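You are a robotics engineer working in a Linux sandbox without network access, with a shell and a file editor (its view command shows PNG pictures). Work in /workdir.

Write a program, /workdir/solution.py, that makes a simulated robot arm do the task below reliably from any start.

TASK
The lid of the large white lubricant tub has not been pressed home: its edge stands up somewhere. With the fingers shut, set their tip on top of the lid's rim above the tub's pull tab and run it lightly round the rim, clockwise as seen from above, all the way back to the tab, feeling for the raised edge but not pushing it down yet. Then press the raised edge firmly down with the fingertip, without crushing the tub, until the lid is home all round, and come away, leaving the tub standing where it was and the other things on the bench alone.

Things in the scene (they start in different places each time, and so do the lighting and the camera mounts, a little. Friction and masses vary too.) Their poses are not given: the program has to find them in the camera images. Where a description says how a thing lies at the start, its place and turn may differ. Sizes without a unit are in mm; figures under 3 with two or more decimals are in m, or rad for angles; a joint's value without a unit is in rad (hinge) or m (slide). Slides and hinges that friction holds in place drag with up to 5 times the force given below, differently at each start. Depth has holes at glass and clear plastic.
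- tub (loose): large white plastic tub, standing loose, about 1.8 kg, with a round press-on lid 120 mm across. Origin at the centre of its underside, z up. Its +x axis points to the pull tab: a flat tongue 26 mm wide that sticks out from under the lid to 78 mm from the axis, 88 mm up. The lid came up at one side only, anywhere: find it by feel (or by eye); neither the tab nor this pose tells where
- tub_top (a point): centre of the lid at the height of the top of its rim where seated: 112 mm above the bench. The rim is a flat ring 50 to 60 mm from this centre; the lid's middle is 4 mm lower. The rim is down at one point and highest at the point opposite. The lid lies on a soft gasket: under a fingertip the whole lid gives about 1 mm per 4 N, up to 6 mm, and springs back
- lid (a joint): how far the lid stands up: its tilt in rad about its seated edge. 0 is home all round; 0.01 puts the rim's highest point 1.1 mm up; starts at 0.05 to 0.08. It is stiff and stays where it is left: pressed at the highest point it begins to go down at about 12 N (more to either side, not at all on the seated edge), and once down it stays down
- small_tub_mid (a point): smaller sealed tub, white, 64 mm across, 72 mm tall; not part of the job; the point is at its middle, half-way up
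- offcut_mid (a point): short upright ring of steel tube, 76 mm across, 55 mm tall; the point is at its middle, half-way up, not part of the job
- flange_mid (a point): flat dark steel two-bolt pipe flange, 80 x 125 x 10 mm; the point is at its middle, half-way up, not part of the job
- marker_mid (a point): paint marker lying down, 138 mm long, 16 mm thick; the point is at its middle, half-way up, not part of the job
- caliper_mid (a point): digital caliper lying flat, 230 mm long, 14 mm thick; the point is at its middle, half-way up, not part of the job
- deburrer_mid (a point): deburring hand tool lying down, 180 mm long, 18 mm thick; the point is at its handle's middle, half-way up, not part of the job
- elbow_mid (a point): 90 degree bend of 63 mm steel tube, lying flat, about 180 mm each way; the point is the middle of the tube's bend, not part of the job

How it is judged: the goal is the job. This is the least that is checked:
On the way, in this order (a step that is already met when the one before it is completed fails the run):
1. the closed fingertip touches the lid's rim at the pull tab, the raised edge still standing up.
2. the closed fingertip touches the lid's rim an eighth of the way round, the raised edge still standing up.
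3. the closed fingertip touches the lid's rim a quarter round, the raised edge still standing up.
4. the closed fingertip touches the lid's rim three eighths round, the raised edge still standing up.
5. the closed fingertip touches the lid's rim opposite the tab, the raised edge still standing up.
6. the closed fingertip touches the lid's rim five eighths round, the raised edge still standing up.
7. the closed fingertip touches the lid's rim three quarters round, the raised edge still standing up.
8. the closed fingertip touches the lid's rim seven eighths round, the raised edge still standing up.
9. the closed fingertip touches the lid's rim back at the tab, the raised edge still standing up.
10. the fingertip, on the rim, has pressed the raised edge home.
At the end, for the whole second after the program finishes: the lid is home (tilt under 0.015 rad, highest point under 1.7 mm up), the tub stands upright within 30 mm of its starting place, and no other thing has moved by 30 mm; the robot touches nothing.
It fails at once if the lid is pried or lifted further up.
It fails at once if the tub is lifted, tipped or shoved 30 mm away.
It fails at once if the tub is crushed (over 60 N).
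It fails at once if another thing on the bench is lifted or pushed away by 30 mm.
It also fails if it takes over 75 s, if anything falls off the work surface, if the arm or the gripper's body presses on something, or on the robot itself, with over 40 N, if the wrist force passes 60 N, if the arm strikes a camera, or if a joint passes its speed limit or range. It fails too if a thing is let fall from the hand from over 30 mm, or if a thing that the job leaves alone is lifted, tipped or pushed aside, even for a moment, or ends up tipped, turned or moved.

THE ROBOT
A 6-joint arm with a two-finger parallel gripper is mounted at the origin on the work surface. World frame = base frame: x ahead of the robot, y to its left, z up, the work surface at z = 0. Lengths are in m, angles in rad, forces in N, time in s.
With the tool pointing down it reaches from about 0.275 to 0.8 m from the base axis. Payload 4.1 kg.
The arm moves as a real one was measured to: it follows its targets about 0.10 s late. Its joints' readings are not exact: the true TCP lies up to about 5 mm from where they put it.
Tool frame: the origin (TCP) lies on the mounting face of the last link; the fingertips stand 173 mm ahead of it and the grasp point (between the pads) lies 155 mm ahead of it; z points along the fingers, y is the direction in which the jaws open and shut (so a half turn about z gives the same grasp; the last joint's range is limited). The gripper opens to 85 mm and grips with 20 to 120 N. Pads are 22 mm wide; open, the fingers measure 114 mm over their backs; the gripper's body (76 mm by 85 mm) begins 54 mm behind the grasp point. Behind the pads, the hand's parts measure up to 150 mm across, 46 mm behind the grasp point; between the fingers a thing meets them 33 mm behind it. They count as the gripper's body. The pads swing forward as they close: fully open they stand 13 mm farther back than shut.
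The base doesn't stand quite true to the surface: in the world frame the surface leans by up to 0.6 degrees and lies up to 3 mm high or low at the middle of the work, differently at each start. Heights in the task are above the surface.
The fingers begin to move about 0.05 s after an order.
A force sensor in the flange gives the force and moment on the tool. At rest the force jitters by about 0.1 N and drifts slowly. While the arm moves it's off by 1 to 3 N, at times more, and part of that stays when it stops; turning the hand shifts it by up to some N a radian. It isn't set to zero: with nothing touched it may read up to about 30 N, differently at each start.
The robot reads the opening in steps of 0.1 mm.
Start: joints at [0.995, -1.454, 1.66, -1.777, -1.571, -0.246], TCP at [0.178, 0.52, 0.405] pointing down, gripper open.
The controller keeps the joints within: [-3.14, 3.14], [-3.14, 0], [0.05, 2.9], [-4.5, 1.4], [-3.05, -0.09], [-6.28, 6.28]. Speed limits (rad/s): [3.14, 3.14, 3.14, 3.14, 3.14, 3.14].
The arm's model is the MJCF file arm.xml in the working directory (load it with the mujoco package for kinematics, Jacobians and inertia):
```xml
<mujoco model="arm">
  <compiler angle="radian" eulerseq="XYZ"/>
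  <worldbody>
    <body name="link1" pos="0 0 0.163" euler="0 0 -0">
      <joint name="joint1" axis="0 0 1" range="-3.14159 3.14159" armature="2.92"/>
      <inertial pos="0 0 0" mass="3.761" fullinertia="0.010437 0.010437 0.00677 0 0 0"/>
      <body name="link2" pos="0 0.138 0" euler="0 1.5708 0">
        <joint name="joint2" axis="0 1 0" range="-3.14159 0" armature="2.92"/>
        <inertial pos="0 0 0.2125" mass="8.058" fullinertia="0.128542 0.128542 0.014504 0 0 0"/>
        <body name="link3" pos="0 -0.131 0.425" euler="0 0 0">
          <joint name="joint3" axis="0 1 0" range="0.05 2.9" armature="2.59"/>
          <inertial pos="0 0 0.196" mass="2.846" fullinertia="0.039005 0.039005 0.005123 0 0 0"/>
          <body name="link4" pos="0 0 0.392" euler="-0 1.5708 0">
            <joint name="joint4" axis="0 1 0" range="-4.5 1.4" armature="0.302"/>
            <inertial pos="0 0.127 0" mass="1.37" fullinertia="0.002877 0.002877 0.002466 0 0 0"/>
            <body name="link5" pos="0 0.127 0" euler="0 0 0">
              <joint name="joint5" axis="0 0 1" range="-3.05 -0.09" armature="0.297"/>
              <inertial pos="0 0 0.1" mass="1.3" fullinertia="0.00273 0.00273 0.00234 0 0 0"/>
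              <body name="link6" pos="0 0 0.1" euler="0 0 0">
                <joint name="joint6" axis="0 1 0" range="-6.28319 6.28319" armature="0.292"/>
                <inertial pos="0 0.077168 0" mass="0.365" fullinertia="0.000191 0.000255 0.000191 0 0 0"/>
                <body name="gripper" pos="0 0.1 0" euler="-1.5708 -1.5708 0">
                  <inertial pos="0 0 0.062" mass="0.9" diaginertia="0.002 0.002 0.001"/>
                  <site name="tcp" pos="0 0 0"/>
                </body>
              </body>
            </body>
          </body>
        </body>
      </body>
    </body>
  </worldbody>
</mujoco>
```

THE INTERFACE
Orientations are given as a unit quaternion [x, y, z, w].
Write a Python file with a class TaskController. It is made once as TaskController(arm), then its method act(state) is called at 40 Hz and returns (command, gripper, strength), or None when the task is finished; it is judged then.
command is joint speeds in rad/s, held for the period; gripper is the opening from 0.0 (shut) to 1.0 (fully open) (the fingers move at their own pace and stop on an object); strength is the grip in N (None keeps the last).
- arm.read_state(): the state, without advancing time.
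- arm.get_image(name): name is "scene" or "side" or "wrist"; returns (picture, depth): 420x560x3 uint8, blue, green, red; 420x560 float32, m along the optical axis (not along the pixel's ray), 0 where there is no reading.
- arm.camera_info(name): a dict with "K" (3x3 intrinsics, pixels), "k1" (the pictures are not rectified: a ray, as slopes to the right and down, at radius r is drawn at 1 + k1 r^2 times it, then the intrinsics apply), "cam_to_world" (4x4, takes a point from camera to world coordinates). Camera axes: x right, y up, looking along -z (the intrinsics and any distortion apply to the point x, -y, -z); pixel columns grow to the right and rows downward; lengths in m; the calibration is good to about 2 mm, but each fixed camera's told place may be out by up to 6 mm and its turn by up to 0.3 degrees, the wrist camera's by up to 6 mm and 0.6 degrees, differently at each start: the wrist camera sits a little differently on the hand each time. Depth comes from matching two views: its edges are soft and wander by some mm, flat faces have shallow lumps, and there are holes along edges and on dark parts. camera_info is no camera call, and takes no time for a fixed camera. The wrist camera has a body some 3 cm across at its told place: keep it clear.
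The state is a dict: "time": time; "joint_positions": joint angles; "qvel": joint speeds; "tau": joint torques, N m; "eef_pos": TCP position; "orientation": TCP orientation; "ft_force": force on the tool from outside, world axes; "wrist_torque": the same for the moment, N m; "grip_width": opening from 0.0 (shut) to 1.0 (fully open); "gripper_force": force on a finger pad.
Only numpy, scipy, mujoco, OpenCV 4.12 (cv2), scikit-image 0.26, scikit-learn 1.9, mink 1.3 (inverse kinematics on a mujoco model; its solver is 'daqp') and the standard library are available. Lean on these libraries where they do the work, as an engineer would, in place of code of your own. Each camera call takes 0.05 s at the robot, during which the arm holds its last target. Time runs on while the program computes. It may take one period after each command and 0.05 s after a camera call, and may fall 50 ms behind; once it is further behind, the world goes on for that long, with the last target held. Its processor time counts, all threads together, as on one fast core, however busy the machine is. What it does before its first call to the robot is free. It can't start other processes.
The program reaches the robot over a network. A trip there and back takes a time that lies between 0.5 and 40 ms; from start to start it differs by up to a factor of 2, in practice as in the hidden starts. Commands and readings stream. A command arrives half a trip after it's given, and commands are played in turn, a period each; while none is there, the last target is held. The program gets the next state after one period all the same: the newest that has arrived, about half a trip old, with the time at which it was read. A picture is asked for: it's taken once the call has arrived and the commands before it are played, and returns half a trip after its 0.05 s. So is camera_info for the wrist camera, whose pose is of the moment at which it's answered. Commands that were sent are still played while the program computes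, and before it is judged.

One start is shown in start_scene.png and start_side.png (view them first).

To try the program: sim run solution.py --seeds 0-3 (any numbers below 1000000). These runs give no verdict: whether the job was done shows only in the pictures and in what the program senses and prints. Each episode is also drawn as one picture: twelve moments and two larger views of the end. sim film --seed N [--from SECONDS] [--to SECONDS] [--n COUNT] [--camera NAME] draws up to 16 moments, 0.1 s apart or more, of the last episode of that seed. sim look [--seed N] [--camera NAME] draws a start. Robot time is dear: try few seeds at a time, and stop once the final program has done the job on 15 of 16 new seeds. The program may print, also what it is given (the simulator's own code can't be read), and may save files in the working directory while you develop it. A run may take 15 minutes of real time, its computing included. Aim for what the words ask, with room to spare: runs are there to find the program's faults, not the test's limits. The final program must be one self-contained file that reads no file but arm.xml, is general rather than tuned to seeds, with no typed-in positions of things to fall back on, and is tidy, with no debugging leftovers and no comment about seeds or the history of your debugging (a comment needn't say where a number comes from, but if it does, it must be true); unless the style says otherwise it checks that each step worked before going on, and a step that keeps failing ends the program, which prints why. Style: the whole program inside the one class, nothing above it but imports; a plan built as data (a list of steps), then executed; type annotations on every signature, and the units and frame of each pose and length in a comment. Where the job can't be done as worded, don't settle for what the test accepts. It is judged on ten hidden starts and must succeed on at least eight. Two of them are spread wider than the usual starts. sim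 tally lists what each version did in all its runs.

View /workdir/start_scene.png

View /workdir/start_side.png

```bash
cd /workdir; ls -la; sim --help; sim run --help; nproc
```

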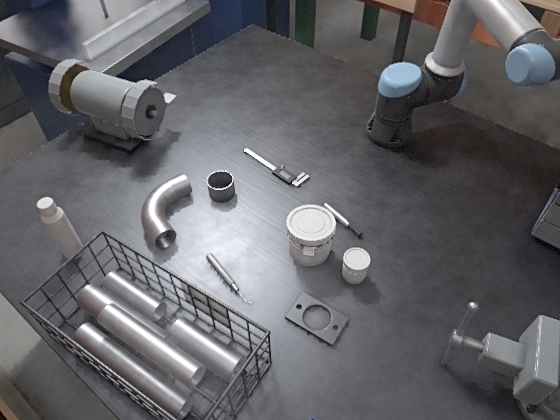

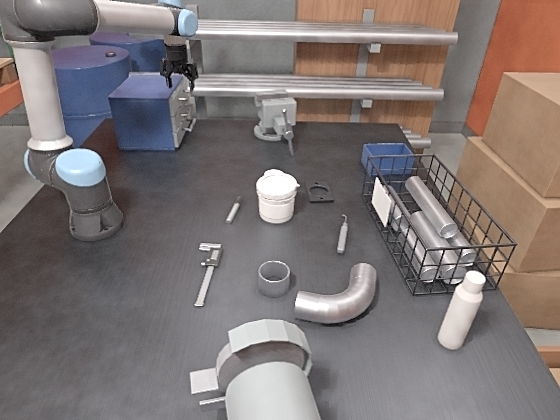

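```text
total 688
drwxr-xr-x  3 agent agent   4096 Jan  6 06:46 .
drwxr-xr-x 23 root  root    4096 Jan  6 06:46 ..
-rw-r--r--  1 agent agent   1903 Jan  1  1970 arm.xml
drwxr-xr-x  2 agent agent   4096 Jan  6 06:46 pics
-rw-r--r--  1 agent agent 348450 Jan  1  1970 start_scene.png
-rw-r--r--  1 agent agent 334105 Jan  1  1970 start_side.png
usage: sim [-h] {run,look,film,tally} ...

positional arguments:
  {run,look,film,tally}

options:
  -h, --help            show this help message and exit
usage: sim run [-h] [--seeds SEEDS] [--film] program

positional arguments:
  program

options:
  -h, --help     show this help message and exit
  --seeds SEEDS
  --film
4
```

```bash
cd /workdir; sim look --help; sim film --help; mkdir -p dev; cat > dev/cap0.py <<'E'
import numpy as np, pickle, time
class TaskController:
    def __init__(s, arm): s.arm=arm
    def act(s, st):
        d={'st':st}
        for n in ('scene','side','wrist'):
            d[n]=(s.arm.get_image(n), s.arm.camera_info(n))
        print(st); print({n:d[n][1] for n in ('scene','side','wrist')})
        import glob
        pickle.dump(d,open('/workdir/dev/c0_%d.pkl'%(time.time()*1000),'wb'))
        return None
E
sim run dev/cap0.py --seeds 0-5 | head -90; ls dev pics
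```

```text
usage: sim look [-h] [--seed SEED] [--camera CAMERA]

options:
  -h, --help       show this help message and exit
  --seed SEED
  --camera CAMERA
usage: sim film [-h] [--seed SEED] [--from START] [--to STOP] [--n N]
                [--camera CAMERA]

options:
  -h, --help       show this help message and exit
  --seed SEED
  --from START
  --to STOP
  --n N
  --camera CAMERA
seed 0: ran (1.46 s)
  peaks (forces smoothed over 0.04 s; joint_speed as a share of its limit): {'wrist_N': 0.03, 'joint_speed': 0.0}
  printed:
    {'time': 0.0, 'joint_positions': array([ 0.994896, -1.4535  ,  1.660008, -1.777296, -1.5708  , -0.246108]), 'qvel': array([ 0.00076812, -0.00049634, -0.00143123, -0.00051752, -0.00138731,
            0.00022905]), 'tau': array([-5.26354357e-03, -2.81707662e+01, -2.26764531e+01, -2.53585424e+00,
           -6.05872138e-03,  7.35157330e-03]), 'eef_pos': array([0.17810238, 0.52034458, 0.40470186]), 'orientation': array([ 8.13586674e-01,  5.81443654e-01, -3.20333516e-06,  3.23197016e-06]), 'ft_force': array([  7.80484726,  14.73340774, -24.66139257]), 'wrist_torque': array([ 0.36153579, -0.46049684, -0.16014799]), 'gripper_force': 0.0, 'grip_width': 0.9998477751756438}
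    {'scene': {'K': array([[452.78221213,   0.        , 282.52780976],
           [  0.        , 452.78221213, 207.31148207],
           [  0.        ,   0.        ,   1.        ]]), 'k1': -0.03392129745617904, 'cam_to_world': array([[-0.62147368, -0.58656954,  0.51933288,  1.13771969],
           [ 0.78334904, -0.47507764,  0.40083104,  0.438555  ],
           [ 0.01160816,  0.65592485,  0.75473693,  0.98266165],
           [ 0.        ,  0.        ,  0.        ,  1.        ]])}, 'side': {'K': array([[403.29910377,   0.        , 276.97968554],
           [  0.        , 403.29910377, 209.66990026],
           [  0.        ,   0.        ,   1.        ]]), 'k1': -0.01959429392036575, 'cam_to_world': array([[ 0.999736  ,  0.02131483, -0.00857949,  0.52126957],
           [-0.0193099 ,  0.57705583, -0.81647639, -0.97905514],
           [-0.01245221,  0.81642651,  0.57731507,  0.75998043],
           [ 0.        ,  0.        ,  0.        ,  1.        ]])}, 'wrist': {'K': array([[448.11233848,   0.        , 278.36875113],
           [  0.        , 448.11233848, 213.47770541],
           [  0.        ,   0.        ,   1.        ]]), 'k1': -0.0552488694033105, 'cam_to_world': array([[ 9.45972836e-01,  3.09123079e-01,  9.78688673e-02,
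             2.08623156e-01],
           [-3.24245352e-01,  9.01304777e-01,  2.87253636e-01,
             5.91969200e-01],
           [ 5.87050667e-04, -3.03467662e-01,  9.52841557e-01,
             3.73333838e-01],
           [ 0.00000000e+00,  0.00000000e+00,  0.00000000e+00,
             1.00000000e+00]])}}
seed 1: ran (1.46 s)
  peaks (forces smoothed over 0.04 s; joint_speed as a share of its limit): {'wrist_N': 0.02, 'joint_speed': 0.0}
  printed:
    {'time': 0.0, 'joint_positions': array([ 0.994896, -1.4535  ,  1.659996, -1.777296, -1.5708  , -0.246096]), 'qvel': array([ 7.40708112e-05,  1.38539353e-04, -5.33346259e-04, -7.33196344e-05,
            1.64748801e-03,  1.08040754e-03]), 'tau': array([-2.55431566e-01, -2.78221290e+01, -2.27213334e+01, -2.54838098e+00,
            8.45615654e-03,  1.71045025e-02]), 'eef_pos': array([0.17810356, 0.52034639, 0.40470766]), 'orientation': array([8.13590163e-01, 5.81438773e-01, 2.38104754e-06, 1.03770443e-06]), 'ft_force': array([  2.12014242, -14.23651758,  -6.36441967]), 'wrist_torque': array([-0.15292444,  0.05480732, -0.16559976]), 'gripper_force': 0.0, 'grip_width': 0.9998477751756438}
    {'scene': {'K': array([[452.78221213,   0.        , 282.52780976],
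           [  0.        , 452.78221213, 207.31148207],
           [  0.        ,   0.        ,   1.        ]]), 'k1': -0.03392129745617904, 'cam_to_world': array([[-0.64695946, -0.58275544,  0.49177185,  1.12977594],
           [ 0.76247216, -0.48685277,  0.42615793,  0.46530009],
           [-0.00892536,  0.65066925,  0.75930881,  0.97258373],
           [ 0.        ,  0.        ,  0.        ,  1.        ]])}, 'side': {'K': array([[403.29910377,   0.        , 276.97968554],
           [  0.        , 403.29910377, 209.66990026],
           [  0.        ,   0.        ,   1.        ]]), 'k1': -0.01959429392036575, 'cam_to_world': array([[ 0.99972782,  0.00201315,  0.02324275,  0.5438962 ],
           [ 0.01794508,  0.57027726, -0.82125624, -0.97696025],
           [-0.01490812,  0.82144981,  0.57008592,  0.75870281],
           [ 0.        ,  0.        ,  0.        ,  1.        ]])}, 'wrist': {'K': array([[448.11233848,   0.        , 278.36875113],
           [  0.        , 448.11233848, 213.47770541],
           [  0.        ,   0.        ,   1.        ]]), 'k1': -0.0552488694033105, 'cam_to_world': array([[ 9.45972778e-01,  3.09123244e-01,  9.78689137e-02,
             2.08620100e-01],
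           [-3.24245523e-01,  9.01304708e-01,  2.87253657e-01,
             5.91970720e-01],
           [ 5.87069578e-04, -3.03467697e-01,  9.52841546e-01,
             3.73335521e-01],
           [ 0.00000000e+00,  0.00000000e+00,  0.00000000e+00,
             1.00000000e+00]])}}
seed 2: ran (1.46 s)
  peaks (forces smoothed over 0.04 s; joint_speed as a share of its limit): {'wrist_N': 0.03, 'joint_speed': 0.0}
  printed:
    {'time': 0.0, 'joint_positions': array([ 0.994908, -1.4535  ,  1.660008, -1.777296, -1.5708  , -0.246096]), 'qvel': array([-2.81237075e-04, -5.39183486e-04,  2.50506374e-04,  9.01734220e-04,
            7.33880671e-05, -8.44245939e-04]), 'tau': array([ 5.49923712e-02, -2.82963851e+01, -2.26636917e+01, -2.53267305e+00,
           -3.25111901e-03, -1.32369989e-02]), 'eef_pos': array([0.17809614, 0.52034671, 0.40470186]), 'orientation': array([ 8.13586674e-01,  5.81443654e-01, -3.20329638e-06,  3.23200860e-06]), 'ft_force': array([ -0.58593988,  -5.26818528, -21.21449893]), 'wrist_torque': array([ 0.17966619,  0.29082637, -0.07643183]), 'gripper_force': 0.0, 'grip_width': 0.9998477751756438}
    {'scene': {'K': array([[452.78221213,   0.        , 282.52780976],
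           [  0.        , 452.78221213, 207.31148207],
           [  0.        ,   0.        ,   1.        ]]), 'k1': -0.03392129745617904, 'cam_to_world': array([[-0.65893593, -0.5626595 ,  0.49921712,  1.10835261],
           [ 0.7519799 , -0.50877351,  0.41913691,  0.46349797],
           [ 0.01815709,  0.6515856 ,  0.75835778,  0.97586864],
           [ 0.        ,  0.        ,  0.        ,  1.        ]])}, 'side': {'K': array([[403.29910377,   0.        , 276.97968554],
           [  0.        , 403.29910377, 209.66990026],
           [  0.        ,   0.        ,   1.        ]]), 'k1': -0.01959429392036575, 'cam_to_world': array([[ 0.99968886, -0.02343961, -0.00853074,  0.52127035],
           [ 0.00607377,  0.5604506 , -0.82816558, -0.9717585 ],
           [ 0.02419294,  0.82785609,  0.56041859,  0.75938653],
           [ 0.        ,  0.        ,  0.        ,  1.        ]])}, 'wrist': {'K': array([[448.11233848,   0.        , 278.36875113],
           [  0.        , 448.11233848, 213.47770541],
           [  0.        ,   0.        ,   1.        ]]), 'k1': -0.0552488694033105, 'cam_to_world': array([[ 9.45972815e-01,  3.09123114e-01,  9.78689629e-02,
             2.08614764e-01],
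           [-3.24245415e-01,  9.01304784e-01,  2.87253541e-01,
             5.91968735e-01],
           [ 5.86944595e-04, -3.03467603e-01,  9.52841576e-01,
             3.73337641e-01],
           [ 0.00000000e+00,  0.00000000e+00,  0.00000000e+00,
             1.00000000e+00]])}}
seed 3: ran (1.46 s)
  peaks (forces smoothed over 0.04 s; joint_speed as a share of its limit): {'wrist_N': 0.03, 'joint_speed': 0.0}
  printed:
    {'time': 0.0, 'joint_positions': array([ 0.994896, -1.4535  ,  1.659996, -1.777296, -1.5708  , -0.246096]), 'qvel': array([-0.00059916,  0.00054852,  0.00021917,  0.00069456, -0.00039027,
           -0.00066838]), 'tau': array([ 3.11147112e-01, -2.83629254e+01, -2.26616019e+01, -2.51021830e+00,
            2.04505907e-02, -2.63963864e-03]), 'eef_pos': array([0.17810356, 0.52034639, 0.40470766]), 'orientation': array([8.13590163e-01, 5.81438773e-01, 2.38104754e-06, 1.03770443e-06]), 'ft_force': array([7.01223778, 0.11177631, 0.9282504 ]), 'wrist_torque': array([ 0.00396678, -0.09269664, -0.04639114]), 'gripper_force': 0.0, 'grip_width': 0.9998477751756438}
    {'scene': {'K': array([[452.78221213,   0.        , 282.52780976],
           [  0.        , 452.78221213, 207.31148207],
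           [  0.        ,   0.        ,   1.        ]]), 'k1': -0.03392129745617904, 'cam_to_world': array([[-0.65629641, -0.56722052,  0.4975298 ,  1.11739674],
           [ 0.75446275, -0.48653906,  0.44052889,  0.46723862],
           [-0.00780935,  0.66448523,  0.74726059,  0.97764593],
           [ 0.        ,  0.        ,  0.        ,  1.        ]])}, 'side': {'K': array([[403.29910377,   0.        , 276.97968554],
dev:
c0_1799217999012.pkl
c0_1799217999193.pkl
c0_1799217999231.pkl
c0_1799217999286.pkl
cap0.py

pics:
```

```bash
cd /workdir; ls dev pics; cat > dev/v0.py <<'E'
import pickle,glob,cv2,numpy as np
fs=sorted(glob.glob('dev/c0_*.pkl'))
def cloud(dep,ci):
    K=ci['K'];v,u=np.mgrid[:420,:560]
    x=(u-K[0,2])/K[0,0];y=(v-K[1,2])/K[1,1];a,b=x,y
    for _ in range(5):
        s=1+ci['k1']*(a*a+b*b);a,b=x/s,y/s
    P=np.stack([a*dep,-b*dep,-dep],-1);T=ci['cam_to_world']
    return P@T[:3,:3].T+T[:3,3]
rows=[]
for f in fs[:4]:
    d=pickle.load(open(f,'rb'));r=[]
    for n in('scene','side'):
        (im,dep),ci=d[n];P=cloud(dep,ci)
        h=cv2.applyColorMap(np.clip((P[...,2]+.01)/.15*255,0,255).astype('u1'),cv2.COLORMAP_TURBO);h[dep==0]=0
        r+=[im,h]
    rows.append(np.hstack(r))
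cv2.imwrite('dev/o.png',np.vstack(rows))
cv2.imwrite('dev/w.png',d['wrist'][0][0])
E
python dev/v0.py
```

View /workdir/dev/o.png

View /workdir/dev/w.png

```text
dev:
c0_1799217999012.pkl
c0_1799217999193.pkl
c0_1799217999231.pkl
c0_1799217999286.pkl
c0_1799218003569.pkl
c0_1799218003778.pkl
cap0.py

pics:
```

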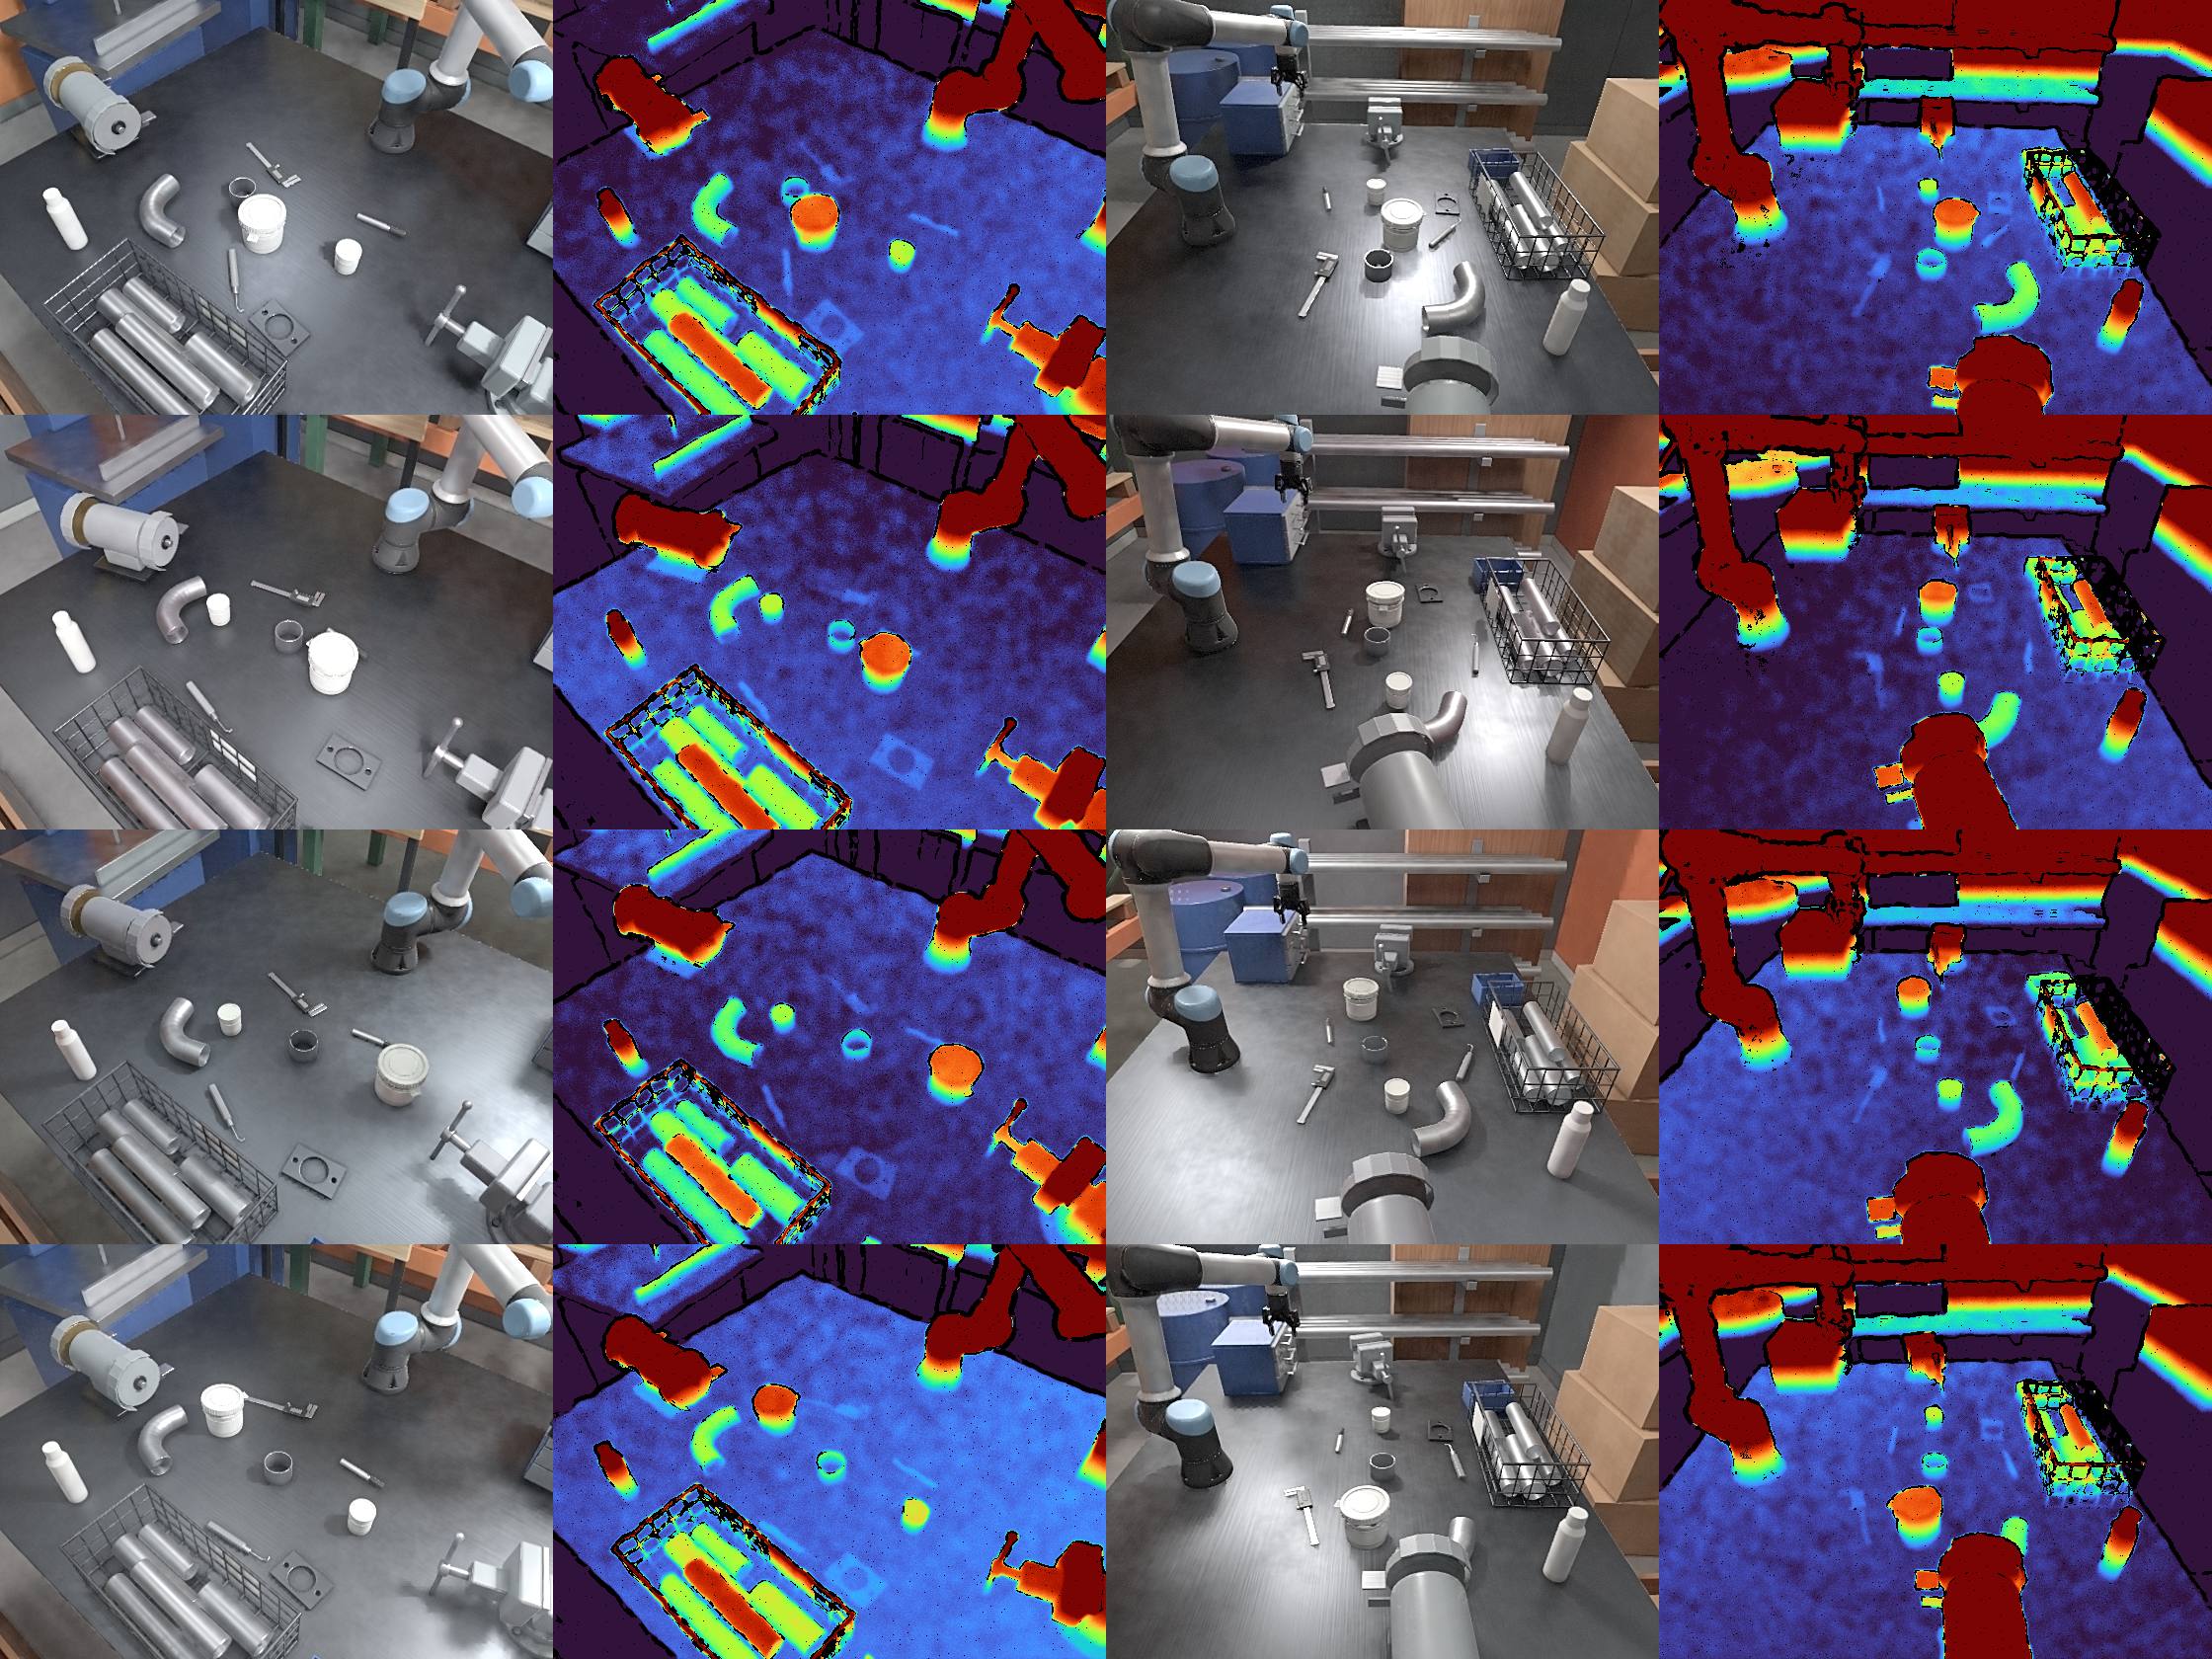

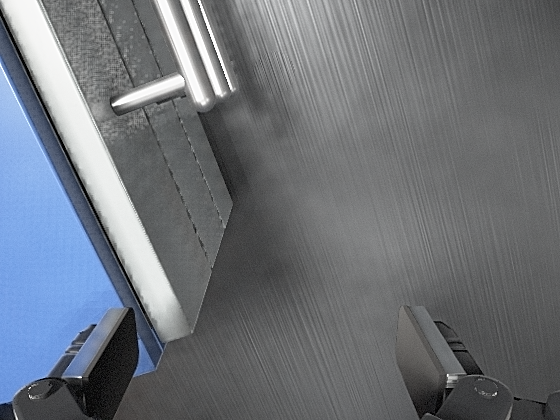

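```bash
cd /workdir; cat > dev/base.py <<'E'
import numpy as np, cv2, mujoco, pickle, time
from scipy.spatial.transform import Rotation
class TaskController:
    DT=0.025; TIP=0.173
    def __init__(s, arm):
        s.arm=arm; s.m=mujoco.MjModel.from_xml_path('arm.xml'); s.d=mujoco.MjData(s.m)
        s.run=s.main(); s.grip=1.0; s.q=None; s.log=[]; s.tag=''
    def act(s, st):
        s.st=st
        if s.q is None: s.q=st['joint_positions'].copy()
        q=next(s.run,None)
        if q is None: return None
        s.log.append((s.tag,st,q.copy()))
        v=(q-s.q)/s.DT; s.q=q
        return v,s.grip,40.
    def fk(s,q):
        s.d.qpos[:]=q; mujoco.mj_kinematics(s.m,s.d); mujoco.mj_comPos(s.m,s.d)
        R=s.d.site_xmat[0].reshape(3,3).copy()
        return s.d.site_xpos[0]+s.TIP*R[:,2],R
    def ik(s,p,yaw,q):
        Rt=Rotation.from_euler('xz',[np.pi,yaw]).as_matrix(); q=q.copy(); J=np.zeros((6,6))
        for _ in range(30):
            x,R=s.fk(q); e=np.r_[p-x,Rotation.from_matrix(Rt@R.T).as_rotvec()]
            if np.abs(e).max()<1e-6: break
            mujoco.mj_jac(s.m,s.d,J[:3],J[3:],x,s.m.site_bodyid[0])
            q+=np.linalg.solve(J,e)
        return q
    def move(s,p,yaw,v=0.25,w=1.2):
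        p0,R=s.fk(s.q); y0=getattr(s,'yaw',np.arctan2(R[1,0],R[0,0]))
        T=max(np.linalg.norm(p-p0)/v,abs(yaw-y0)/w,0.5); n=int(T/s.DT)+1
        for i in range(1,n+1):
            u=i/n;u=u**3*(10-15*u+6*u*u)
            yield s.ik(p0+u*(p-p0),y0+u*(yaw-y0),s.q)
        s.yaw=yaw
    def wait(s,t):
        for _ in range(int(t/s.DT)): yield s.q
    def cloud(s,dep,ci):
        K=ci['K'];v,u=np.mgrid[:420,:560]
        x=(u-K[0,2])/K[0,0];y=(v-K[1,2])/K[1,1];a,b=x,y
        for _ in range(3):
            k=1+ci['k1']*(a*a+b*b);a,b=x/k,y/k
        P=np.stack([a*dep,-b*dep,-dep],-1);T=ci['cam_to_world']
        return P@T[:3,:3].T+T[:3,3]
    def coarse(s,shots):
        cell=0.005;n=360
        top=np.zeros((n,n),'f4');tall=top.copy()
        for (im,dep),ci in shots:
            P=s.cloud(dep,ci)[dep>0];P=P[(abs(P[:,:2])<0.899).all(1)]
            ij=((P[:,:2]+.9)/cell).astype(int)
            k=(abs(P[:,2]-.114)<.016);top[ij[k,0],ij[k,1]]=1
            k=P[:,2]>.135;k&=P[:,2]<.25;tall[ij[k,0],ij[k,1]]=1
        r=np.hypot(*np.mgrid[-22:23,-22:23])*cell
        disc=(r<.055).astype('f4');ring=((r>.075)&(r<.105)).astype('f4')
        f=lambda a,k:cv2.filter2D(a,-1,k/k.sum())
        sc=f(top,disc)-2*f(np.maximum(top,tall),ring)-f(tall,disc)
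        sc=cv2.GaussianBlur(sc,(0,0),1.5)
        i=np.unravel_index(sc.argmax(),sc.shape);c=(np.array(i)+.5)*cell-.9
        s2=sc.copy();s2[i[0]-15:i[0]+15,i[1]-15:i[1]+15]=0
        print('coarse',c,sc.max(),s2.max())
        return c
    def shot(s,n): return s.arm.get_image(n),s.arm.camera_info(n)
    def main(s):
        shots=[s.shot(n) for n in('scene','side')]
        c=s.coarse(shots)
        p0,R=s.fk(s.q);y0=np.arctan2(R[1,0],R[0,0])
        views=[]
        for k in range(4):
            yield from s.move(np.r_[c,.215],y0-k*np.pi/2)
            yield from s.wait(.4)
            views.append((s.shot('wrist'),s.st))
            print(s.st['time'],s.q-s.st['joint_positions'],s.st['ft_force'])
        s.grip=0;yield from s.wait(1.2)
        views.append((s.shot('wrist'),s.st))
        s.tag='circle'
        yield from s.move(np.r_[c+[.055,0],.16],s.yaw);yield from s.wait(1)
        for i in range(500):
            a=-i*s.DT*.018/.055
            yield s.ik(np.r_[c+.055*np.array([np.cos(a),np.sin(a)]),.16],s.yaw,s.q)
        yield from s.wait(1)
        pickle.dump(dict(c=c,views=views,log=s.log),open('/workdir/dev/c1_%+.3f_%+.3f.pkl'%tuple(c),'wb'))
E
python - <<'E'
import sys,glob,pickle;sys.path.insert(0,'dev')
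from base import *
t=TaskController(None)
for f in sorted(glob.glob('dev/c0*pkl')):
    d=pickle.load(open(f,'rb'));t.coarse([d['scene'],d['side']])
E
sim run dev/base.py --seeds 0-2
```

```text
coarse [ 0.5925 -0.0325] 0.9317023 0.17903924
coarse [0.5325 0.1225] 0.96498233 0.096999824
coarse [0.4475 0.2675] 0.9539517 0.16736346
coarse [ 0.4925 -0.2675] 0.9586564 0.15744123
coarse [ 0.6075 -0.2125] 0.9535729 0.106863625
coarse [ 0.6275 -0.0775] 0.9282487 0.06615731
seed 0: ran (26.9 s, 0.06 s of it while the program computed)
  peaks (forces smoothed over 0.04 s; joint_speed as a share of its limit): {'wrist_N': 1.68, 'joint_speed': 0.69}
  printed:
    coarse [ 0.4925 -0.2675] 0.9586564 0.15744123
    3.9583 [ 5.35436406e-07 -1.93665449e-07  3.72462650e-06  8.16576704e-06
      2.21170382e-06 -1.14645920e-05] [  7.07710191  15.40394523 -25.00562446]
    5.7417 [-3.52350175e-07 -7.94465868e-07  4.92826699e-06  5.65449806e-06
     -4.95686298e-06 -4.02558859e-06] [ 15.94505954   3.31289565 -24.97966348]
    7.5167 [-1.66663860e-09 -1.51723160e-06  7.04305688e-06  1.14310372e-05
      5.13470820e-06 -7.34810523e-06] [  3.78139545  -4.84177023 -24.9946284 ]
    9.2917 [ 8.86134407e-07 -9.16426343e-07  5.83938968e-06  1.94233145e-06
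      3.03271380e-07  1.86648579e-06] [ -4.81020833   6.68843261 -25.10484044]
seed 1: ran (25.0 s, 0.06 s of it while the program computed)
  peaks (forces smoothed over 0.04 s; joint_speed as a share of its limit): {'wrist_N': 1.68, 'joint_speed': 0.69}
  printed:
    coarse [0.4475 0.2675] 0.9539517 0.16736346
    2.0583 [ 3.06582605e-06 -8.87535156e-07 -1.47037464e-06  1.69830798e-06
      5.77335534e-06  3.06582209e-06] [  1.67983265 -13.79043388  -6.41118635]
    3.8417 [-9.11509634e-06 -1.81974630e-06  8.70793566e-07 -4.82440207e-06
     -5.31319122e-06  1.12117009e-05] [ -7.40778604 -11.93671282  -6.43714886]
    5.6167 [ 3.89985659e-06 -1.66054172e-06 -1.10578707e-05  6.03160581e-06
      1.57305235e-06  8.55344242e-06] [-6.37043719 -2.15846902 -5.87830618]
    7.4 [-7.91884674e-06 -7.27755988e-07 -1.39972528e-06  5.54429467e-07
      6.59603940e-07  1.70615403e-05] [ 3.80952555 -4.21607017 -6.23388734]
seed 2: ran (26.27 s, 0.05 s of it while the program computed)
  peaks (forces smoothed over 0.04 s; joint_speed as a share of its limit): {'wrist_N': 1.67, 'joint_speed': 0.69}
  printed:
    coarse [ 0.5925 -0.0325] 0.9317023 0.17903924
    3.325 [ 4.97235528e-06 -7.50966050e-06  6.84159909e-06  6.63969537e-07
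      3.84653666e-06  4.97232412e-06] [ -0.70614762  -5.36795923 -21.4147604 ]
    5.1083 [ 4.36764690e-06  3.62929774e-06  8.92624196e-06  7.59792586e-06
     -4.65768154e-06  1.26944113e-05] [ -3.44901932  -6.5479747  -21.39747417]
    6.8833 [ 5.03235772e-06 -8.78102700e-06  1.03557212e-05  3.08298748e-06
     -8.50012667e-06  9.68591635e-06] [ -5.71067422  -3.06426995 -21.58854565]
    8.6583 [ 5.63709853e-06 -7.91996027e-06  8.27101489e-06  8.14907427e-06
      4.09196854e-09  1.86174527e-05] [ -1.8859339   -1.96131666 -21.48636805]
seed 0 drawn, picture: /workdir/pics/film_9_0.png
seed 1 drawn, picture: /workdir/pics/film_9_1.png
seed 2 drawn, picture: /workdir/pics/film_9_2.png
3 run
```

```bash
cd /workdir; cat > dev/v1.py <<'E'
import sys,glob,pickle;sys.path.insert(0,'dev')
from base import *
t=TaskController(None)
rows=[]
for f in sorted(glob.glob('dev/c1*pkl')):
    d=pickle.load(open(f,'rb'));a=[];b=[]
    for ((im,dep),ci),st in d['views'][1:]:
        P=t.cloud(dep,ci)
        h=cv2.applyColorMap(np.clip((P[...,2]-.07)/.06*255,0,255).astype('u1'),cv2.COLORMAP_TURBO);h[dep==0]=0
        a.append(im[20:,60:500]);b.append(h[20:,60:500])
    rows+=[np.hstack(a),np.hstack(b)]
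cv2.imwrite('dev/o.png',np.vstack(rows))
E
python dev/v1.py
cat > dev/plot.py <<'E'
import numpy as np,cv2
def plot(panels,fn,W=1500,H=240):
    out=[]
    for name,t,ys in panels:
        im=np.full((H,W,3),255,'u1');ys=np.atleast_2d(ys);lo,hi=np.nanmin(ys),np.nanmax(ys)+1e-9
        X=lambda t_:(60+(t_-t[0])/(t[-1]-t[0])*(W-70));Y=lambda y:(H-20-(y-lo)/(hi-lo)*(H-40))
        for g in np.linspace(lo,hi,6):
            cv2.line(im,(60,int(Y(g))),(W,int(Y(g))),(220,)*3);cv2.putText(im,'%.2f'%g,(2,int(Y(g))),0,.4,(0,0,0))
        for g in np.arange(np.ceil(t[0]),t[-1],max(1,int((t[-1]-t[0])/25))):
            cv2.line(im,(int(X(g)),0),(int(X(g)),H),(220,)*3);cv2.putText(im,'%g'%g,(int(X(g)),H-4),0,.4,(0,0,0))
        for y,c in zip(ys,[(0,0,220),(0,150,0),(220,0,0),(0,0,0)]):
            cv2.polylines(im,[np.c_[X(t),Y(y)].astype('i4')],False,c,1,cv2.LINE_AA)
        cv2.putText(im,name,(70,14),0,.5,(0,0,0));out.append(im)
    cv2.imwrite(fn,np.vstack(out))
E
python - <<'E'
import sys,glob,pickle;sys.path.insert(0,'dev')
from plot import *
P=[]
for f in sorted(glob.glob('dev/c1*pkl')):
    L=[l for l in pickle.load(open(f,'rb'))['log'] if l[0]=='circle']
    t=np.array([l[1]['time'] for l in L]);F=np.array([l[1]['ft_force'] for l in L])
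    P.append((f,t,(F-F[0]).T))
    F=np.array([l[1]['wrist_torque'] for l in L]);P.append((f,t,(F-F[0]).T))
plot(P,'dev/p.png')
E
```

View /workdir/dev/o.png

View /workdir/dev/p.png

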